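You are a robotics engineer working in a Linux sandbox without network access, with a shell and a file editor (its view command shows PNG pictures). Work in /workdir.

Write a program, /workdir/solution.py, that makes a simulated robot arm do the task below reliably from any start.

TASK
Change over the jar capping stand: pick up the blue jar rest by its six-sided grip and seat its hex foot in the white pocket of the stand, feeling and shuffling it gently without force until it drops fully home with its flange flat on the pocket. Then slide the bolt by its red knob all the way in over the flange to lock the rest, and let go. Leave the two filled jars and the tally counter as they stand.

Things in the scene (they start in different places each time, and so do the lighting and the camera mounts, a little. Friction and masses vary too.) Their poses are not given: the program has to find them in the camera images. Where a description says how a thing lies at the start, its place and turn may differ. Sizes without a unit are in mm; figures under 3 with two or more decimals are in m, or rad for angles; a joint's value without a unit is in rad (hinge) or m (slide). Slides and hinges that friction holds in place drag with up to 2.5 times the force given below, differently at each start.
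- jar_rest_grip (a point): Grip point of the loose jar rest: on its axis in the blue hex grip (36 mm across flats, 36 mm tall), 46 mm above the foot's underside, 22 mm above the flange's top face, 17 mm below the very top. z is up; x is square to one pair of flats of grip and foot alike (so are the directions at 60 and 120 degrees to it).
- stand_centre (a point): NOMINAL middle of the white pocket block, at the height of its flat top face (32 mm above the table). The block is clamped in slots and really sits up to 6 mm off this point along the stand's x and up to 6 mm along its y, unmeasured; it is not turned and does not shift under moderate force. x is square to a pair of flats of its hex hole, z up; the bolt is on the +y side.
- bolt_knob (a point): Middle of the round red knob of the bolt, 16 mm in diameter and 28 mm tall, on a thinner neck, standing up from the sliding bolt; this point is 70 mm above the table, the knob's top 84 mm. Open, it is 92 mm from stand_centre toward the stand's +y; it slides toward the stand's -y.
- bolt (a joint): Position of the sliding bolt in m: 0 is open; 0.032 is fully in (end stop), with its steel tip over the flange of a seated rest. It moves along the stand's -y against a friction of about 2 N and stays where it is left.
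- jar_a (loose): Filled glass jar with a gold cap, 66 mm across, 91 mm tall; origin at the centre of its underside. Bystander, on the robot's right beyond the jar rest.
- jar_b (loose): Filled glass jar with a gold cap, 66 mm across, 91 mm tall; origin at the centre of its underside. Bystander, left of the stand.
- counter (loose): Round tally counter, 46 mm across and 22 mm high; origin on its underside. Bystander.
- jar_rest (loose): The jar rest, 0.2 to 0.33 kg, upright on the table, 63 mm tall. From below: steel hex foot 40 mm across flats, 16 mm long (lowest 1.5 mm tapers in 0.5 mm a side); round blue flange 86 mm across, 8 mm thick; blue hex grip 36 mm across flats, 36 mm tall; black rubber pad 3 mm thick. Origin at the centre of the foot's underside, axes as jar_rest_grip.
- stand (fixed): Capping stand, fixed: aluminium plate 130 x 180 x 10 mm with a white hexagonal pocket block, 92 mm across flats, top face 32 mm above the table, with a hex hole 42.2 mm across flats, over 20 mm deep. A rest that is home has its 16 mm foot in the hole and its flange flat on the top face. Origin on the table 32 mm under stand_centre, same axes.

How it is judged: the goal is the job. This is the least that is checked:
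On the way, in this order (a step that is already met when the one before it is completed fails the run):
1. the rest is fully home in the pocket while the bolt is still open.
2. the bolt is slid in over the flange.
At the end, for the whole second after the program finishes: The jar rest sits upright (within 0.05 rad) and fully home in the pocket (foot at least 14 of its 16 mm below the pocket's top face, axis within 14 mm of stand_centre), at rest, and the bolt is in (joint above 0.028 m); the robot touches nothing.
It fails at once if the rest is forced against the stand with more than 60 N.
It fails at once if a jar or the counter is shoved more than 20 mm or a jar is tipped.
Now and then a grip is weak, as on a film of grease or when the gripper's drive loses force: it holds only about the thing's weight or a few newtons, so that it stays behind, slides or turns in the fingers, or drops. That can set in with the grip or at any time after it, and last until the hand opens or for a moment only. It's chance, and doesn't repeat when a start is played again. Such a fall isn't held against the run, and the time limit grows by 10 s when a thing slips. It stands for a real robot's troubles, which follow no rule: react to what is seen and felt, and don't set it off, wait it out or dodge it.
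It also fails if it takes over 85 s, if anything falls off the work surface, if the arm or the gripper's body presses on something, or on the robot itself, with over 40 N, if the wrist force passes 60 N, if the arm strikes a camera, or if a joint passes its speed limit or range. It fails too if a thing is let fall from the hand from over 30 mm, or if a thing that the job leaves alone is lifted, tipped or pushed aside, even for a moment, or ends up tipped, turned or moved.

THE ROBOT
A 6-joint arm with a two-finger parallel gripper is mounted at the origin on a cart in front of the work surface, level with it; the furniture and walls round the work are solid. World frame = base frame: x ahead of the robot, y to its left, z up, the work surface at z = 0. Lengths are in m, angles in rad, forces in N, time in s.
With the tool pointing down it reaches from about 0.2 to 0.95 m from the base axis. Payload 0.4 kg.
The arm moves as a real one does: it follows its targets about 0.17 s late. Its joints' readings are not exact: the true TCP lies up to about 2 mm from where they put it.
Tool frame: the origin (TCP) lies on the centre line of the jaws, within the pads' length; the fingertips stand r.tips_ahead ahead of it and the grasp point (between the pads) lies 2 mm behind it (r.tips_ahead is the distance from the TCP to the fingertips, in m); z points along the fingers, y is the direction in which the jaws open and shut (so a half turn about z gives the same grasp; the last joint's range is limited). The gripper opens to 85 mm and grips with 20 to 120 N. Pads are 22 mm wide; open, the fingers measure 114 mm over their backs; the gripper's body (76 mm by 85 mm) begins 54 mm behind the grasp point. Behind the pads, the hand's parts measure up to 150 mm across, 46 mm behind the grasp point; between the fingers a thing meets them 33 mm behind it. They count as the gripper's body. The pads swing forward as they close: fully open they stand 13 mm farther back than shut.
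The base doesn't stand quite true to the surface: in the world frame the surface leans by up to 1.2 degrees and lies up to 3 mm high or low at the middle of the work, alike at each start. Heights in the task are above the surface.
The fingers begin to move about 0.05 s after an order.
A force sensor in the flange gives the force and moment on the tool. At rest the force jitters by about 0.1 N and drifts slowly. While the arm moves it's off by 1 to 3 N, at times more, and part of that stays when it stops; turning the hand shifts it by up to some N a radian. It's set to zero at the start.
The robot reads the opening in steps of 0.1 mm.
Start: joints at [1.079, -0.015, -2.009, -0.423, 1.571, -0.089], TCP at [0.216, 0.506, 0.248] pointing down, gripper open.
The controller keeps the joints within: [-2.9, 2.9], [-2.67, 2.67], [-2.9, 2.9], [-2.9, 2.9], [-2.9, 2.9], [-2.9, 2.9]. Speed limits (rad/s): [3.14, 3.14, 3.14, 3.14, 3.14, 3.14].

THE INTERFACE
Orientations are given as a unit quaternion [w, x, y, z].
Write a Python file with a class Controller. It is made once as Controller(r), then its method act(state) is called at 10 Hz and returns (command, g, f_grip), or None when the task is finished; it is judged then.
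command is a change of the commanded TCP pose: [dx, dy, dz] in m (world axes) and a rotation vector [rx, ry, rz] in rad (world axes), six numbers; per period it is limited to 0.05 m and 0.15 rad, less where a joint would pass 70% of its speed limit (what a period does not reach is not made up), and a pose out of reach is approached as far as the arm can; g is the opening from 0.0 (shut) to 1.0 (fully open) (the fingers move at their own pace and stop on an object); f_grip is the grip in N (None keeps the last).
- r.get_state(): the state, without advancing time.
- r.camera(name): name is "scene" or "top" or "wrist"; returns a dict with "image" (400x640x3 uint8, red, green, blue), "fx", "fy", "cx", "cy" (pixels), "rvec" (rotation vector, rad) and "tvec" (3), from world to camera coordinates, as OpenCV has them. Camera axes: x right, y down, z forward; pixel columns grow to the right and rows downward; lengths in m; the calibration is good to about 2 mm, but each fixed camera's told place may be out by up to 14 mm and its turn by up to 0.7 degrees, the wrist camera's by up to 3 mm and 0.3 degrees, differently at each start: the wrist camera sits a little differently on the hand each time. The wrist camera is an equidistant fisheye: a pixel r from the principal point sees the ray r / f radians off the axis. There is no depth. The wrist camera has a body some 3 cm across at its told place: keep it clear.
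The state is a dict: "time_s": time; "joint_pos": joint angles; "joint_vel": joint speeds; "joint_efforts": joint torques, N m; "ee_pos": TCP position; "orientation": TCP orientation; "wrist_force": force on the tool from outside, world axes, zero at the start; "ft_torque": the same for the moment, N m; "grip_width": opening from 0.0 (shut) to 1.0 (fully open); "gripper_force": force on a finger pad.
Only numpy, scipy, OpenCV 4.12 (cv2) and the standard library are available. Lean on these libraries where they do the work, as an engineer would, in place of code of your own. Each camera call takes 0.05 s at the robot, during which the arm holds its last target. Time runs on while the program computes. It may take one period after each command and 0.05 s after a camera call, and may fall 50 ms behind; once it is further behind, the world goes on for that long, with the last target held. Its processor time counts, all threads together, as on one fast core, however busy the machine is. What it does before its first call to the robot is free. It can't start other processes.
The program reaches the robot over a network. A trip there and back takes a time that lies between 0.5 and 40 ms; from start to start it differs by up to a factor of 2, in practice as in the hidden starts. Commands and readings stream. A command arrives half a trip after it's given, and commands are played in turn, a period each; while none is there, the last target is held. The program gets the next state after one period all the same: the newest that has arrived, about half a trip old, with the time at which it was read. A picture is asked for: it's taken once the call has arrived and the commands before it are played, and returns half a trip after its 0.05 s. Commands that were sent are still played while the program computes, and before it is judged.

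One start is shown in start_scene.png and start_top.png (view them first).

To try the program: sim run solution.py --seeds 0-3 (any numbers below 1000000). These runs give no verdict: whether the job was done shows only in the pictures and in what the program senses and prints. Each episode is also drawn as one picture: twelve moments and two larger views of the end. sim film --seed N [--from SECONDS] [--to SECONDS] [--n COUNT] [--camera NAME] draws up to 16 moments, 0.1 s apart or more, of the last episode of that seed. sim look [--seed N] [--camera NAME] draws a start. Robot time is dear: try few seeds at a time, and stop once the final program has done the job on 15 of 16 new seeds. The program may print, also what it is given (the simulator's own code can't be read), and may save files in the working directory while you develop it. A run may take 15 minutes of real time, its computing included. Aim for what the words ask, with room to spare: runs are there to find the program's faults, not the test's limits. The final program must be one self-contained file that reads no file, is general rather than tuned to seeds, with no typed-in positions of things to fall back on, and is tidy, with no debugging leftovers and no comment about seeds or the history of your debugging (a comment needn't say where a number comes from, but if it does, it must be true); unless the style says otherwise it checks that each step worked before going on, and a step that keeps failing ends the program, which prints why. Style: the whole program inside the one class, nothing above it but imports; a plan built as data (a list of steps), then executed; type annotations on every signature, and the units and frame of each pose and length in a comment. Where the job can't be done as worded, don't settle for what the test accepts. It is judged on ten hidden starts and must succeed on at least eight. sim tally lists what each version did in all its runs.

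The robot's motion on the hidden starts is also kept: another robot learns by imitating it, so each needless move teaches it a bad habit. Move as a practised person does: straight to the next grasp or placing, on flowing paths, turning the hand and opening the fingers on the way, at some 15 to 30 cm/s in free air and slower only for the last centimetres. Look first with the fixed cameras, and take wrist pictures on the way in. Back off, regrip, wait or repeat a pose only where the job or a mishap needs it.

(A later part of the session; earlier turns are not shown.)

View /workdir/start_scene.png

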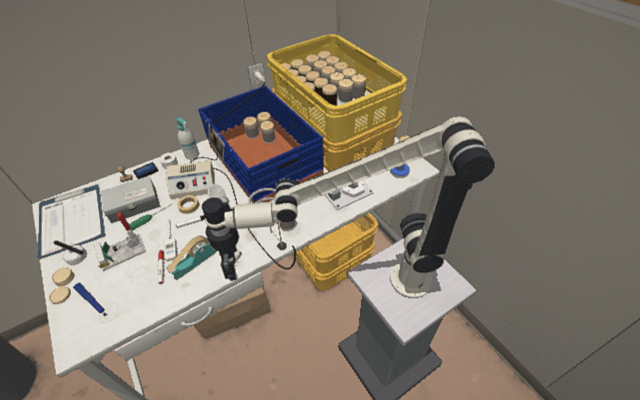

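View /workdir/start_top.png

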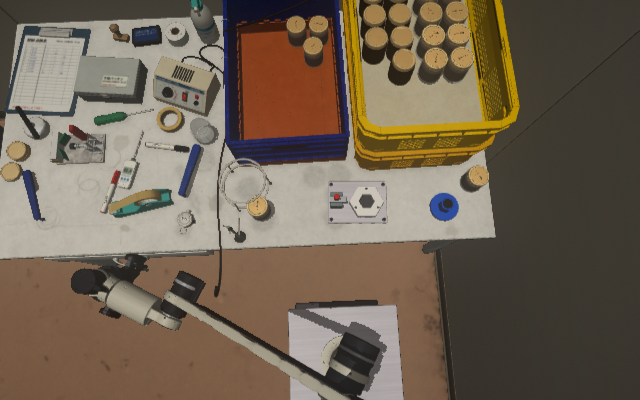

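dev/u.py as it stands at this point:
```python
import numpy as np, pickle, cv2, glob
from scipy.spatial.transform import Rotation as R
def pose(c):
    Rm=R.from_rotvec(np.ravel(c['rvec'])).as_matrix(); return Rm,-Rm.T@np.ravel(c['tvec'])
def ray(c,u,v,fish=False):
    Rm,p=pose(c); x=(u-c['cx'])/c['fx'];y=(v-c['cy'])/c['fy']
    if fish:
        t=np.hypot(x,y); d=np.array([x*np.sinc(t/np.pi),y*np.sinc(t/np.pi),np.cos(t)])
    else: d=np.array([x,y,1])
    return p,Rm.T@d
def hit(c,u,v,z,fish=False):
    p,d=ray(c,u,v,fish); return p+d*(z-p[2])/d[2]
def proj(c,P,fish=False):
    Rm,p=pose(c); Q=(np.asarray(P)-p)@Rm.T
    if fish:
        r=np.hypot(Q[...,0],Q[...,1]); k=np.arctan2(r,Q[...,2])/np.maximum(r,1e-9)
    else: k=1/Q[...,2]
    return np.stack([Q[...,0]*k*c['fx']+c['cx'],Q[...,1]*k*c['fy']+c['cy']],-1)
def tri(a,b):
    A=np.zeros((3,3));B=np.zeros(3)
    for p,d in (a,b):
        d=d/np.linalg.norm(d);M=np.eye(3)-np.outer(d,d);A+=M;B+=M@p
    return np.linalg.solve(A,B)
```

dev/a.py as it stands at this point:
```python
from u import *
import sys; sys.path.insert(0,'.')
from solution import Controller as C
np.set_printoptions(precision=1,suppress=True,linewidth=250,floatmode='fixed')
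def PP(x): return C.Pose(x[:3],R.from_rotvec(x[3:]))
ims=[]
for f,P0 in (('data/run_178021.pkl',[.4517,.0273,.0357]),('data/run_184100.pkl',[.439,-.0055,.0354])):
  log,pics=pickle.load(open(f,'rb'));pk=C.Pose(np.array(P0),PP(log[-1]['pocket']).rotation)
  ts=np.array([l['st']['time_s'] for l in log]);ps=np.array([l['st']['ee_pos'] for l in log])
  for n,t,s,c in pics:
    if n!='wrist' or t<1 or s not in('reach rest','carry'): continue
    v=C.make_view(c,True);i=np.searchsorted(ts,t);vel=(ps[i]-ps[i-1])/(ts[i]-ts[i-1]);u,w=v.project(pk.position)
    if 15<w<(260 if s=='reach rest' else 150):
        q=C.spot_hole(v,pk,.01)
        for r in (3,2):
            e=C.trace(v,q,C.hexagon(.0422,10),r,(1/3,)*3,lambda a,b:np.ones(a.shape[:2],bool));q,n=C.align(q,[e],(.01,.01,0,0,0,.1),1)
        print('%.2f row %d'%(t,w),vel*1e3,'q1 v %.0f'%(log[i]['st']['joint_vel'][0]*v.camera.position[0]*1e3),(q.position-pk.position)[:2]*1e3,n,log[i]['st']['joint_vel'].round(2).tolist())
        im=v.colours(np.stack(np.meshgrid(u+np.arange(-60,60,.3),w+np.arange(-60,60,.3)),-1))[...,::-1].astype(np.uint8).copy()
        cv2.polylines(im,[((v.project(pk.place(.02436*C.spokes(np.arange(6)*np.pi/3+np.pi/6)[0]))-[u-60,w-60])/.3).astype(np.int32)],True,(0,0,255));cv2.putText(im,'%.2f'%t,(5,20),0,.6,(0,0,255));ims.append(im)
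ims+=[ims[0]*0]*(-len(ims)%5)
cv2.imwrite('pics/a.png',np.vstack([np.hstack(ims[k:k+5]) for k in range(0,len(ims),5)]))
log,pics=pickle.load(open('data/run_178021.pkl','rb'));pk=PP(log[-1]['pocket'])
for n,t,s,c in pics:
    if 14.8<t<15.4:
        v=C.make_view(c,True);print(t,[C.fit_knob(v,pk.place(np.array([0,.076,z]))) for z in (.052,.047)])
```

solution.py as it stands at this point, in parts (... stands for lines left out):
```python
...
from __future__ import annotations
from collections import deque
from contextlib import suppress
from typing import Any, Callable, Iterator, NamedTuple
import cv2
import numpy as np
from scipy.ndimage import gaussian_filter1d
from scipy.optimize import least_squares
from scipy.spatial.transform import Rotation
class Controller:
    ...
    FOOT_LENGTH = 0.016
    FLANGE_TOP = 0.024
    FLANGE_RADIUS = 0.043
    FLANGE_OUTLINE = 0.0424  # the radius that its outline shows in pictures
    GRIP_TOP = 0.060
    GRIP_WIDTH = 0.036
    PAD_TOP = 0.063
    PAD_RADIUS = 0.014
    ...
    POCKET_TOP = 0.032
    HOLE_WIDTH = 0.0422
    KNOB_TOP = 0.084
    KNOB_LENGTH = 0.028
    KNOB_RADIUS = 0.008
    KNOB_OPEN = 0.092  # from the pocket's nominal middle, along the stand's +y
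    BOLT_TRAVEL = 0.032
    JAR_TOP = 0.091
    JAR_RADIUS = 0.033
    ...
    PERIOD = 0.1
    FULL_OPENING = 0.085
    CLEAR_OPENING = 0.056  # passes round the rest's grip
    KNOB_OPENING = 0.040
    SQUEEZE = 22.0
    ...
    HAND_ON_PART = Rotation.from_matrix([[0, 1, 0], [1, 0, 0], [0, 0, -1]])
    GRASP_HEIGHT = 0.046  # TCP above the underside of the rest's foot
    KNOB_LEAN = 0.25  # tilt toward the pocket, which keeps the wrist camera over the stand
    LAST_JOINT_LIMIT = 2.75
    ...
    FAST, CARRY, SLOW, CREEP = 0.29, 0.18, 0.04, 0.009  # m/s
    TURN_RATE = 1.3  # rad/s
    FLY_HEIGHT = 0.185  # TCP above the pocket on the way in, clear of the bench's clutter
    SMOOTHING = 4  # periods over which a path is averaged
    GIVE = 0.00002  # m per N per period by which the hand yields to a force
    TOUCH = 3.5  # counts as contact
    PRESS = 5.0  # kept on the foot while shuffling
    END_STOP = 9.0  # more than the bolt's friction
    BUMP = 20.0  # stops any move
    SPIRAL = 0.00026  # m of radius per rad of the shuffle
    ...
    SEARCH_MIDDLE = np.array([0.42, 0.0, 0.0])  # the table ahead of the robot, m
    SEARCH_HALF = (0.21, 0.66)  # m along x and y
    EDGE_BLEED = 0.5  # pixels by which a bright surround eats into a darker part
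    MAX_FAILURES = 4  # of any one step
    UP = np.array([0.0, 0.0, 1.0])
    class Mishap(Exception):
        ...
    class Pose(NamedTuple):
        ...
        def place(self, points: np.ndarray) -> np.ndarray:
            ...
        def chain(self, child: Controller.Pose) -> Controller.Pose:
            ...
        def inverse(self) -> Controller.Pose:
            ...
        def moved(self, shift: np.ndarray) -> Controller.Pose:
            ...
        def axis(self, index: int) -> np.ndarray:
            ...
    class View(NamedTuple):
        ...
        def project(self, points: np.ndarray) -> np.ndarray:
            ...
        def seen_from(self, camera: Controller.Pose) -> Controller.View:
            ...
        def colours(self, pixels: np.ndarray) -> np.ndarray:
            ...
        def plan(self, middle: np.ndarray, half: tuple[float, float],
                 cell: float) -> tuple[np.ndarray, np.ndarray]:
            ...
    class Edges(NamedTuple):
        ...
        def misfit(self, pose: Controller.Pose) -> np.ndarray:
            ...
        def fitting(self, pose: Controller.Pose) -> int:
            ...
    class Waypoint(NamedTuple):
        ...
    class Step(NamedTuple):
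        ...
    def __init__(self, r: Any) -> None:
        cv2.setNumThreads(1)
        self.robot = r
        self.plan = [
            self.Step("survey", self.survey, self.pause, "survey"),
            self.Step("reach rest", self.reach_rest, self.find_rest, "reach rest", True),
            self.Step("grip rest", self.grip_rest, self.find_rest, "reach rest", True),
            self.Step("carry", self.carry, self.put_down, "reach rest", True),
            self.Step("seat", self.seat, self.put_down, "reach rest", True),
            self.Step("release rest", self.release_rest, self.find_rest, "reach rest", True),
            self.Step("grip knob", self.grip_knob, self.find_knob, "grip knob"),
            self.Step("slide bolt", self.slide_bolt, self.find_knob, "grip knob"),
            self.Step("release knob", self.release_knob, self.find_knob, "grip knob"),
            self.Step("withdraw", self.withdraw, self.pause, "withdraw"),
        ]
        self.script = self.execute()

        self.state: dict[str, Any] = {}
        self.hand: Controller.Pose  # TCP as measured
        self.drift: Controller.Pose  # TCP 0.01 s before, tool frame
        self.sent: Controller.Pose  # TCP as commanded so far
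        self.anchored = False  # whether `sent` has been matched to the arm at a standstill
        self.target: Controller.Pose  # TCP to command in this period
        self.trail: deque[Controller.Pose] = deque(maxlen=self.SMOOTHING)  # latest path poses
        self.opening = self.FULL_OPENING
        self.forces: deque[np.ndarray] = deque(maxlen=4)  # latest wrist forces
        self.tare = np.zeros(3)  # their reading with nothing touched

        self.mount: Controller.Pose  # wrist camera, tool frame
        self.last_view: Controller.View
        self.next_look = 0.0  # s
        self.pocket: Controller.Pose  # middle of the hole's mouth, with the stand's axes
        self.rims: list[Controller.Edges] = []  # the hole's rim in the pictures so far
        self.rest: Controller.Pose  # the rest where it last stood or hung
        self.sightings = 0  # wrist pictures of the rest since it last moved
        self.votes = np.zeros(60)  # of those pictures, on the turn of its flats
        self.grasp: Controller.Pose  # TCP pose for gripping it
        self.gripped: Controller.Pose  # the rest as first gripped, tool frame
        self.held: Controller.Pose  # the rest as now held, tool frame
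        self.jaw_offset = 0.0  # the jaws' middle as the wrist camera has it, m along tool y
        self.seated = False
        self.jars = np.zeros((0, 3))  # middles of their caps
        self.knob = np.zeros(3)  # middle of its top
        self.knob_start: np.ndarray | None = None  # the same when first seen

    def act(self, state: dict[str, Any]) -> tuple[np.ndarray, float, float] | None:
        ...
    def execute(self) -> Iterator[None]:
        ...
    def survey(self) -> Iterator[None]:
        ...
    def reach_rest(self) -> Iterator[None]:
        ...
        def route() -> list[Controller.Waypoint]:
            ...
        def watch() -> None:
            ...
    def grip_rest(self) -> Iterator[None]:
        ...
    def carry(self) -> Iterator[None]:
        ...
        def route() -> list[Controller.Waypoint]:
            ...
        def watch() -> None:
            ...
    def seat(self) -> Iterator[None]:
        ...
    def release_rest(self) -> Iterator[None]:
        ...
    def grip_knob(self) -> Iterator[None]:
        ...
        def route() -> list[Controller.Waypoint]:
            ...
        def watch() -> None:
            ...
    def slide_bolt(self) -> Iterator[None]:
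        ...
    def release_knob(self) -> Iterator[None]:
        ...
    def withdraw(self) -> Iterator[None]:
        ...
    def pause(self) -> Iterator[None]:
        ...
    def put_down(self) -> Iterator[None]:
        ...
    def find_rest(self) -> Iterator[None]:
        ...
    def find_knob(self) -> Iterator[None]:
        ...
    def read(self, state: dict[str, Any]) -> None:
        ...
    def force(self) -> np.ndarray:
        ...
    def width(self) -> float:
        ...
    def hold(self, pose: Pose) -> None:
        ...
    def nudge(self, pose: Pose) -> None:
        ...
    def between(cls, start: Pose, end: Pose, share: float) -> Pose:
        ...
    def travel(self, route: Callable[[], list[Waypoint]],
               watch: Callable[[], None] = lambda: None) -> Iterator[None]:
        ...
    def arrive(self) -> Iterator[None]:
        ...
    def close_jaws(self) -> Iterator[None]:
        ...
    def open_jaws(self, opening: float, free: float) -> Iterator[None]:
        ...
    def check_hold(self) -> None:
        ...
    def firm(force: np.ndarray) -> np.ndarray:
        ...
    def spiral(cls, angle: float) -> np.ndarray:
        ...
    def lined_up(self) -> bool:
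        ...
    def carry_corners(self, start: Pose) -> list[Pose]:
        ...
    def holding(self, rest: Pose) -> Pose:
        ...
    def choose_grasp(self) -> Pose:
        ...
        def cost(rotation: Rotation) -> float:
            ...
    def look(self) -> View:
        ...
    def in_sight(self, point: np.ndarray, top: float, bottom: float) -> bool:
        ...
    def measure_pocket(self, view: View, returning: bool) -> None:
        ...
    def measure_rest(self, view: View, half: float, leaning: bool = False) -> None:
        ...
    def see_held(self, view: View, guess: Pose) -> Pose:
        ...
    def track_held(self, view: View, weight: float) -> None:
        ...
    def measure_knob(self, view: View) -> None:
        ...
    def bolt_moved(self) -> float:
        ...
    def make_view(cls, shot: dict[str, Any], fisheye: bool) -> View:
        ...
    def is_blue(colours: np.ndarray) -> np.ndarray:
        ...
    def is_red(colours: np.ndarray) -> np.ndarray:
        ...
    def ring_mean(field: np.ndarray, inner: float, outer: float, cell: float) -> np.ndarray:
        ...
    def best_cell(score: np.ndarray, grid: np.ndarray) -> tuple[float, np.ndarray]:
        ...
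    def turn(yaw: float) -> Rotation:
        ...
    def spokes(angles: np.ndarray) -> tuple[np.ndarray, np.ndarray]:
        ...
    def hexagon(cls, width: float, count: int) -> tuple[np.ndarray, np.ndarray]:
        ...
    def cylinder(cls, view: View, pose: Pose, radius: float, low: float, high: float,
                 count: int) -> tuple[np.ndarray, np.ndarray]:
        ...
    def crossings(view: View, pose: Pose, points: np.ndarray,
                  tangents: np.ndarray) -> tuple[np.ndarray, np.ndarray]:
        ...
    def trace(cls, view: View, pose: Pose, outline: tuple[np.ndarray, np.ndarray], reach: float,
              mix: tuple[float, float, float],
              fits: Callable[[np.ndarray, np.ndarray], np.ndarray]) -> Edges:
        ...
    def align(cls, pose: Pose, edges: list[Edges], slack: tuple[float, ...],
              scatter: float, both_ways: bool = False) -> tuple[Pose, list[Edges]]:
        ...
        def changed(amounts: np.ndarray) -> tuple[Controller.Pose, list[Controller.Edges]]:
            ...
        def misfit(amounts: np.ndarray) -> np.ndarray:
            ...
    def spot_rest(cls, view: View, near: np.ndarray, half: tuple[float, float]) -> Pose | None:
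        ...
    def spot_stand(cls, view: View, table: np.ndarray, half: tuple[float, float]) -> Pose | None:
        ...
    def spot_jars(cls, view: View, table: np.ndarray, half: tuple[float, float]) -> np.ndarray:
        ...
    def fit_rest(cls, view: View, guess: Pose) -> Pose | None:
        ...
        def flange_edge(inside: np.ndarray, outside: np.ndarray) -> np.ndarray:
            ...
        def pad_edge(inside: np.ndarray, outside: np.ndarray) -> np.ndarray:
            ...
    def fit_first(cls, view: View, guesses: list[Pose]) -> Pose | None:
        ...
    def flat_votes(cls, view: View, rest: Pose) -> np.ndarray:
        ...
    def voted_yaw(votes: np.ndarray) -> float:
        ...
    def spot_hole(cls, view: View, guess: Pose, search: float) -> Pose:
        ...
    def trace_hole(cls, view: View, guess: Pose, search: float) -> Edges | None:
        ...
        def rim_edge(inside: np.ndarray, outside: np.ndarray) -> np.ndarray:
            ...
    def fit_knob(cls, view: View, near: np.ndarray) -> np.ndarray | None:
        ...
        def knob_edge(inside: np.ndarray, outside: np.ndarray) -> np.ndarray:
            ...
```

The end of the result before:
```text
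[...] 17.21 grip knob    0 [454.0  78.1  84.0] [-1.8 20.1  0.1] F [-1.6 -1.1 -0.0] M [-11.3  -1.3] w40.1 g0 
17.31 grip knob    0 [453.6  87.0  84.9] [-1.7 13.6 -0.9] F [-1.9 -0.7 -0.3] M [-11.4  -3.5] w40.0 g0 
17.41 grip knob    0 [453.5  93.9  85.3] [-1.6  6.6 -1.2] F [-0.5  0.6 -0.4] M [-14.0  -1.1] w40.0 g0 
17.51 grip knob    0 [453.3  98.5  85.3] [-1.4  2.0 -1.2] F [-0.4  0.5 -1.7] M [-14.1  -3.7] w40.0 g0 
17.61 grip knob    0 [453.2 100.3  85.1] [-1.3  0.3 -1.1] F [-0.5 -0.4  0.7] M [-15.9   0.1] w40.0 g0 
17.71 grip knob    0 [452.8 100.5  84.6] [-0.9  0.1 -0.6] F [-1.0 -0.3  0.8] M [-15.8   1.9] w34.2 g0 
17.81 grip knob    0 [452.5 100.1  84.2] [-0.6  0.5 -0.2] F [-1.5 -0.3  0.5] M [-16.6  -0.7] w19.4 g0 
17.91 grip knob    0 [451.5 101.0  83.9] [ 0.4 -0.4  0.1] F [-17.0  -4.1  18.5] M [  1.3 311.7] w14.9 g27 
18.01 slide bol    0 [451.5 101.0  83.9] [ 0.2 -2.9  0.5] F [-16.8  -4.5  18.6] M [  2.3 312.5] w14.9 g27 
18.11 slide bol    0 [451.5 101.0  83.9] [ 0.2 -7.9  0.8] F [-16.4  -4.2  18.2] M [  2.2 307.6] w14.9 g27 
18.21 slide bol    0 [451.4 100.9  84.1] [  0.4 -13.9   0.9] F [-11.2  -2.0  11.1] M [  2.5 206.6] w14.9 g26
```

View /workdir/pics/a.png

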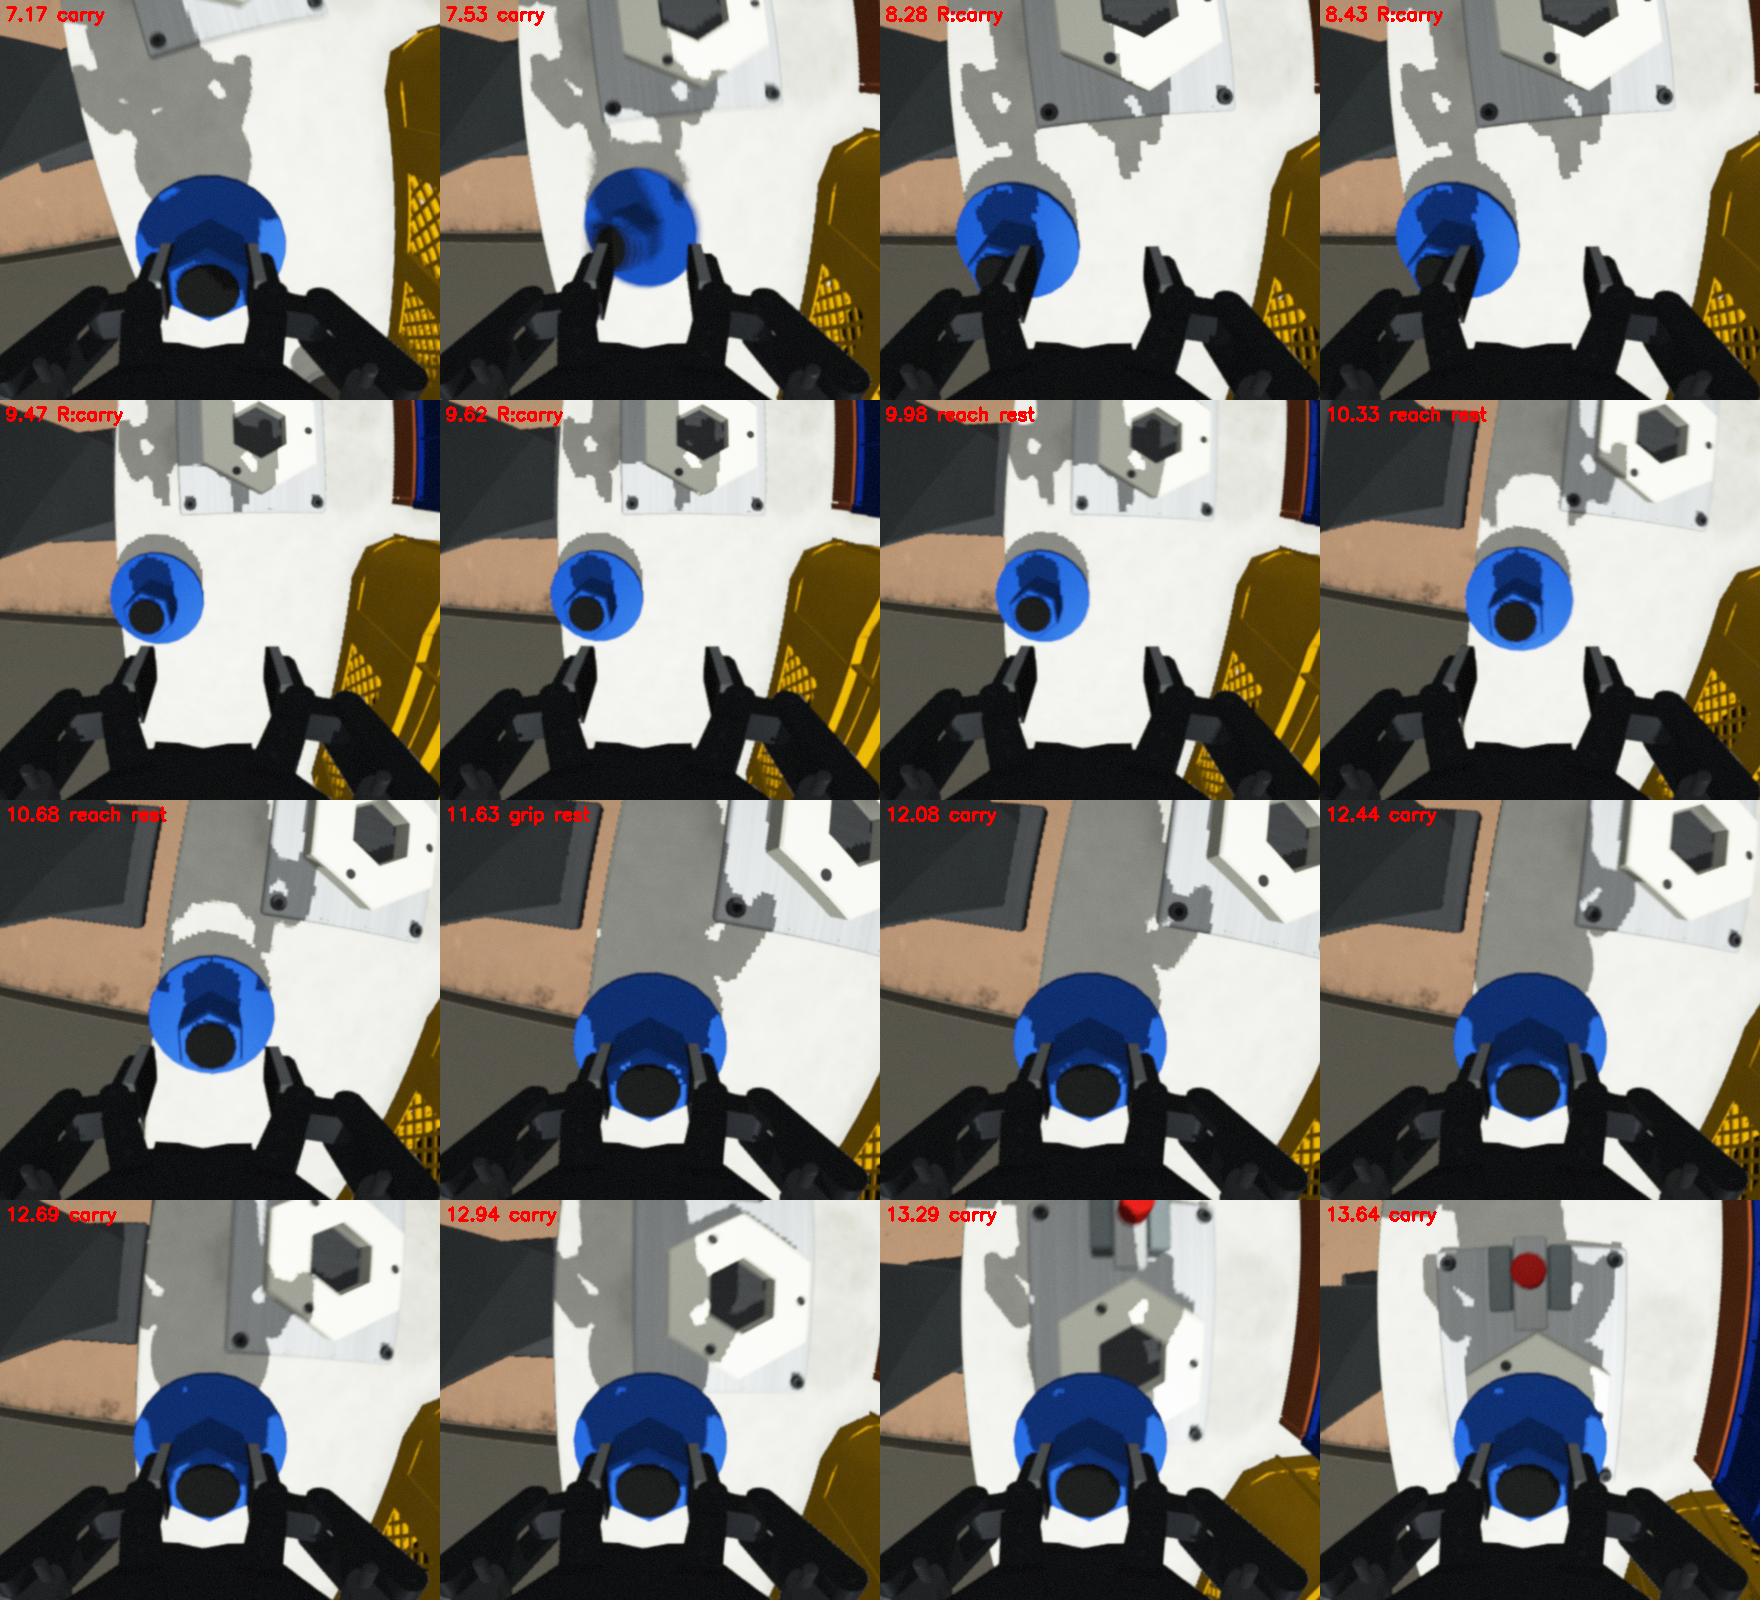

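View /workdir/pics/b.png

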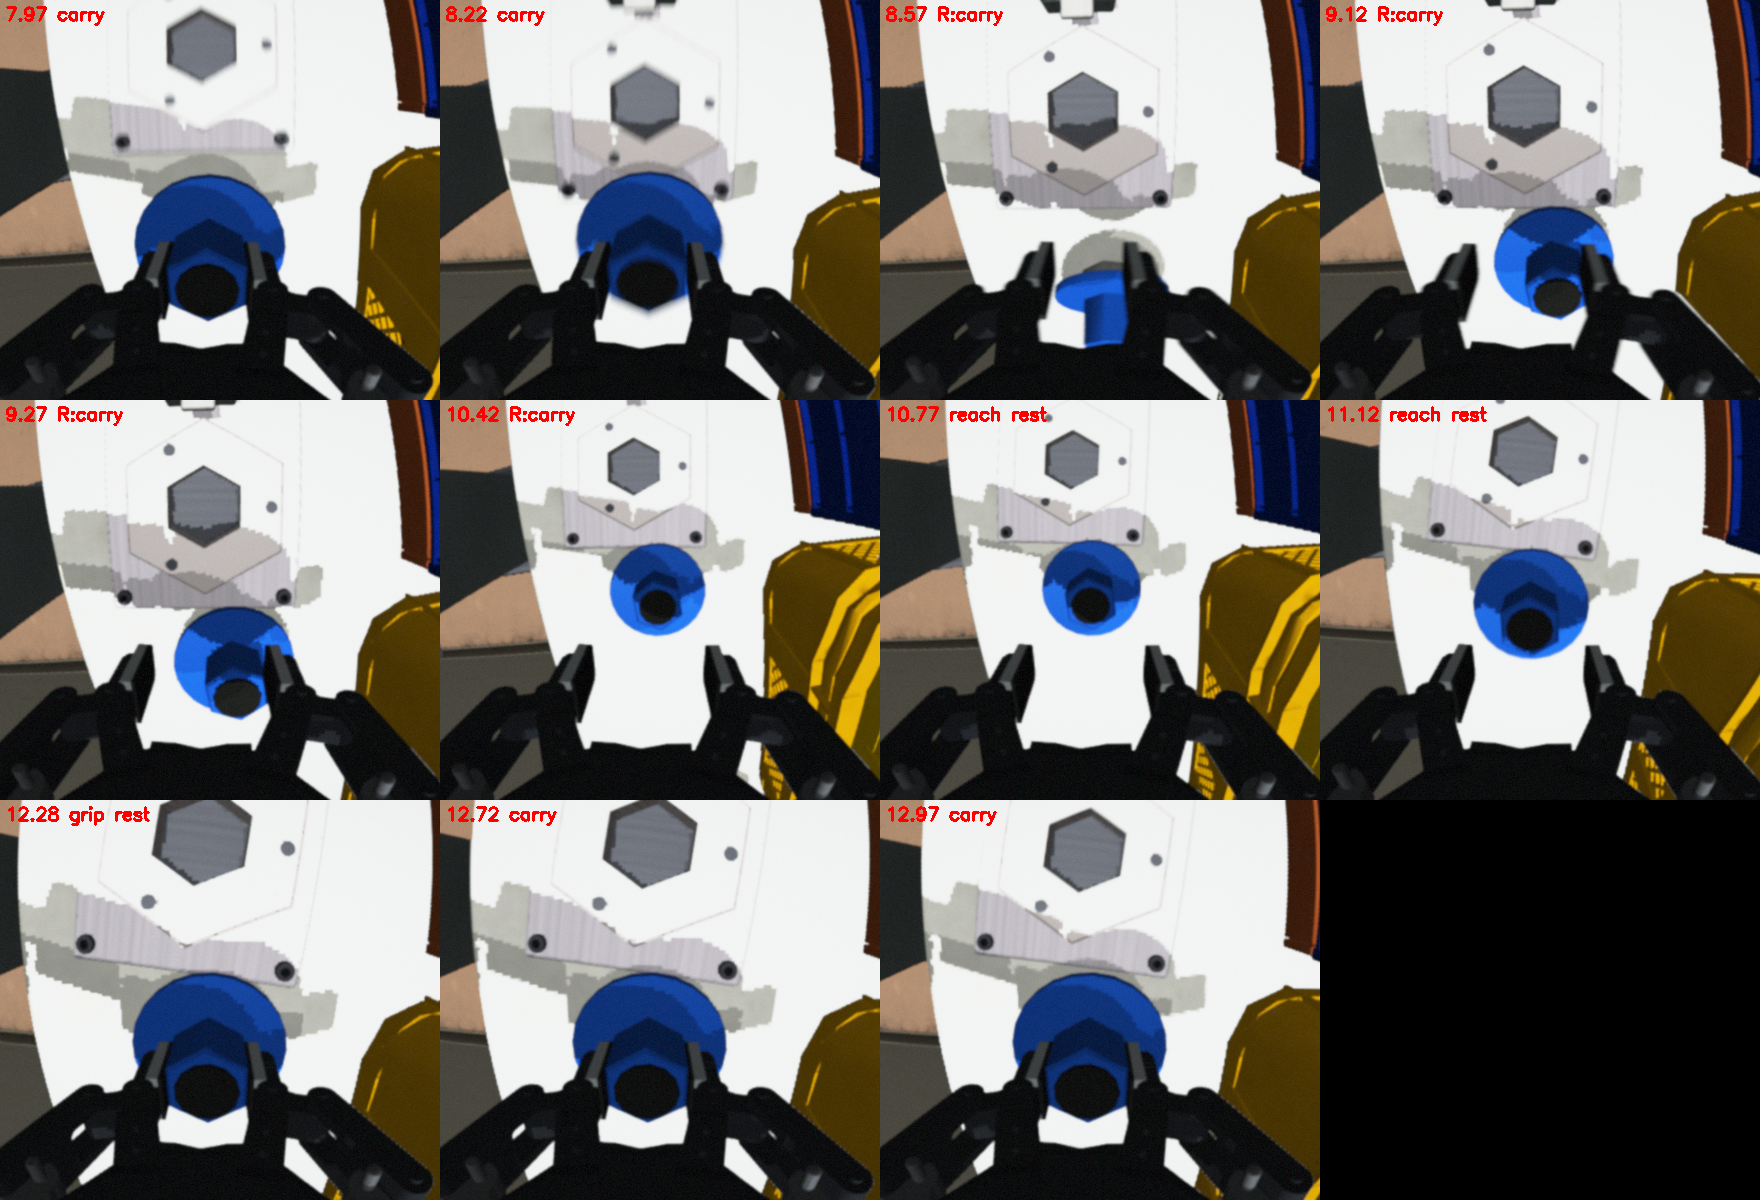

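```bash
cd /workdir; cat > dev/a.py <<'E'
from u import *
import sys; sys.path.insert(0,'.')
from solution import Controller as C
np.set_printoptions(precision=1,suppress=True,linewidth=250,floatmode='fixed')
for f in sorted(glob.glob('data/run_*')):
    log,pics=pickle.load(open(f,'rb'));inw=-R.from_rotvec(log[-1]['pocket'][3:]).apply([0,1,0])
    print(f[-10:-4],np.array([-(l['st']['wrist_force']-l['tare'])@inw for l in log if l['step'] in('slide bolt','release knob')][:18]))
# plane sweep of the crate front from two wrist views
V=[]
for f,ts in (('data/run_184100.pkl',(9.27,)),('data/run_177791.pkl',(9.62,)),('data/run_180529.pkl',(3.85,3.86,3.91,3.96,4.0))):
    log,pics=pickle.load(open(f,'rb'))
    V+=[C.make_view(c,True) for n,t,s,c in pics if any(abs(t-x)<.06 for x in ts) and n=='wrist'][:1]
log,pics=pickle.load(open('data/run_184100.pkl','rb'));V.append([C.make_view(c,True) for n,t,s,c in pics if abs(t-9.62)<.05][0])
rows=[]
for x in (.54,.55,.56,.57,.58):
    o=[]
    for v in V:
        ys,zs=np.meshgrid(np.arange(-.05,-.3,-.001),np.arange(.22,0,-.001));im=v.colours(v.project(np.stack([0*ys+x,ys,zs],-1)))[...,::-1].astype(np.uint8).copy()
        for z in (20,70,120,170): cv2.line(im,(0,z),(250,z),(255,255,0))
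        cv2.putText(im,'%.2f cam %.2f %.2f'%(x,v.camera.position[0],v.camera.position[2]),(5,212),0,.5,(0,0,255));o.append(im)
    rows.append(np.vstack(o))
cv2.imwrite('pics/a.png',cv2.resize(np.hstack(rows),None,fx=1.4,fy=1.4))
E
python3 dev/a.py
```

View /workdir/pics/a.png

```text
177662 [-8.1 -8.1 -3.1  3.8  4.0  4.6  2.6  2.8  3.3  9.8 14.9  1.6]
177791 [-3.6 -3.4 -1.4  1.7  2.9  2.3  2.1  3.0  1.9  7.5 11.8 12.8 -1.8]
178021 [-1.7 -1.5 -0.6  4.1  5.0  4.4  3.7  4.6  3.9  3.6  9.7 11.2 -1.6]
178310 [-1.1 -0.3  1.8  5.1  3.3  3.9  3.7  4.0  3.6  3.9  4.1  3.7  4.6  7.9  9.7 -2.6  1.5  2.0]
180114 [-3.9 -3.7 -1.8  4.9  4.3  5.1  3.4  3.4  3.0  2.6  3.4 13.0  1.7]
180126 [-2.7 -2.5 -2.4  6.4  6.9  5.5  0.3  3.1  0.9  1.3 -0.4 -0.1  0.0  5.9  6.8  4.6  4.8  5.4]
180529 [-2.1 -2.5  2.0  2.4  3.0  2.6  3.0  1.6  2.5 11.0 13.0  2.8]
180548 [ 0.5  0.5  1.3  3.8  4.1  4.0  4.2  2.7  4.7 11.8 13.8  2.3]
184100 [ 0.1  0.1  0.5  5.1  4.7  5.3  5.2  5.5  5.4  4.4  4.4 10.6 14.5 18.8  0.8  3.1]
186034 [-4.4 -4.5 -3.2  7.2  6.9  4.8  5.8  5.6  6.6  5.6  8.9 15.1 17.1  3.6]
```

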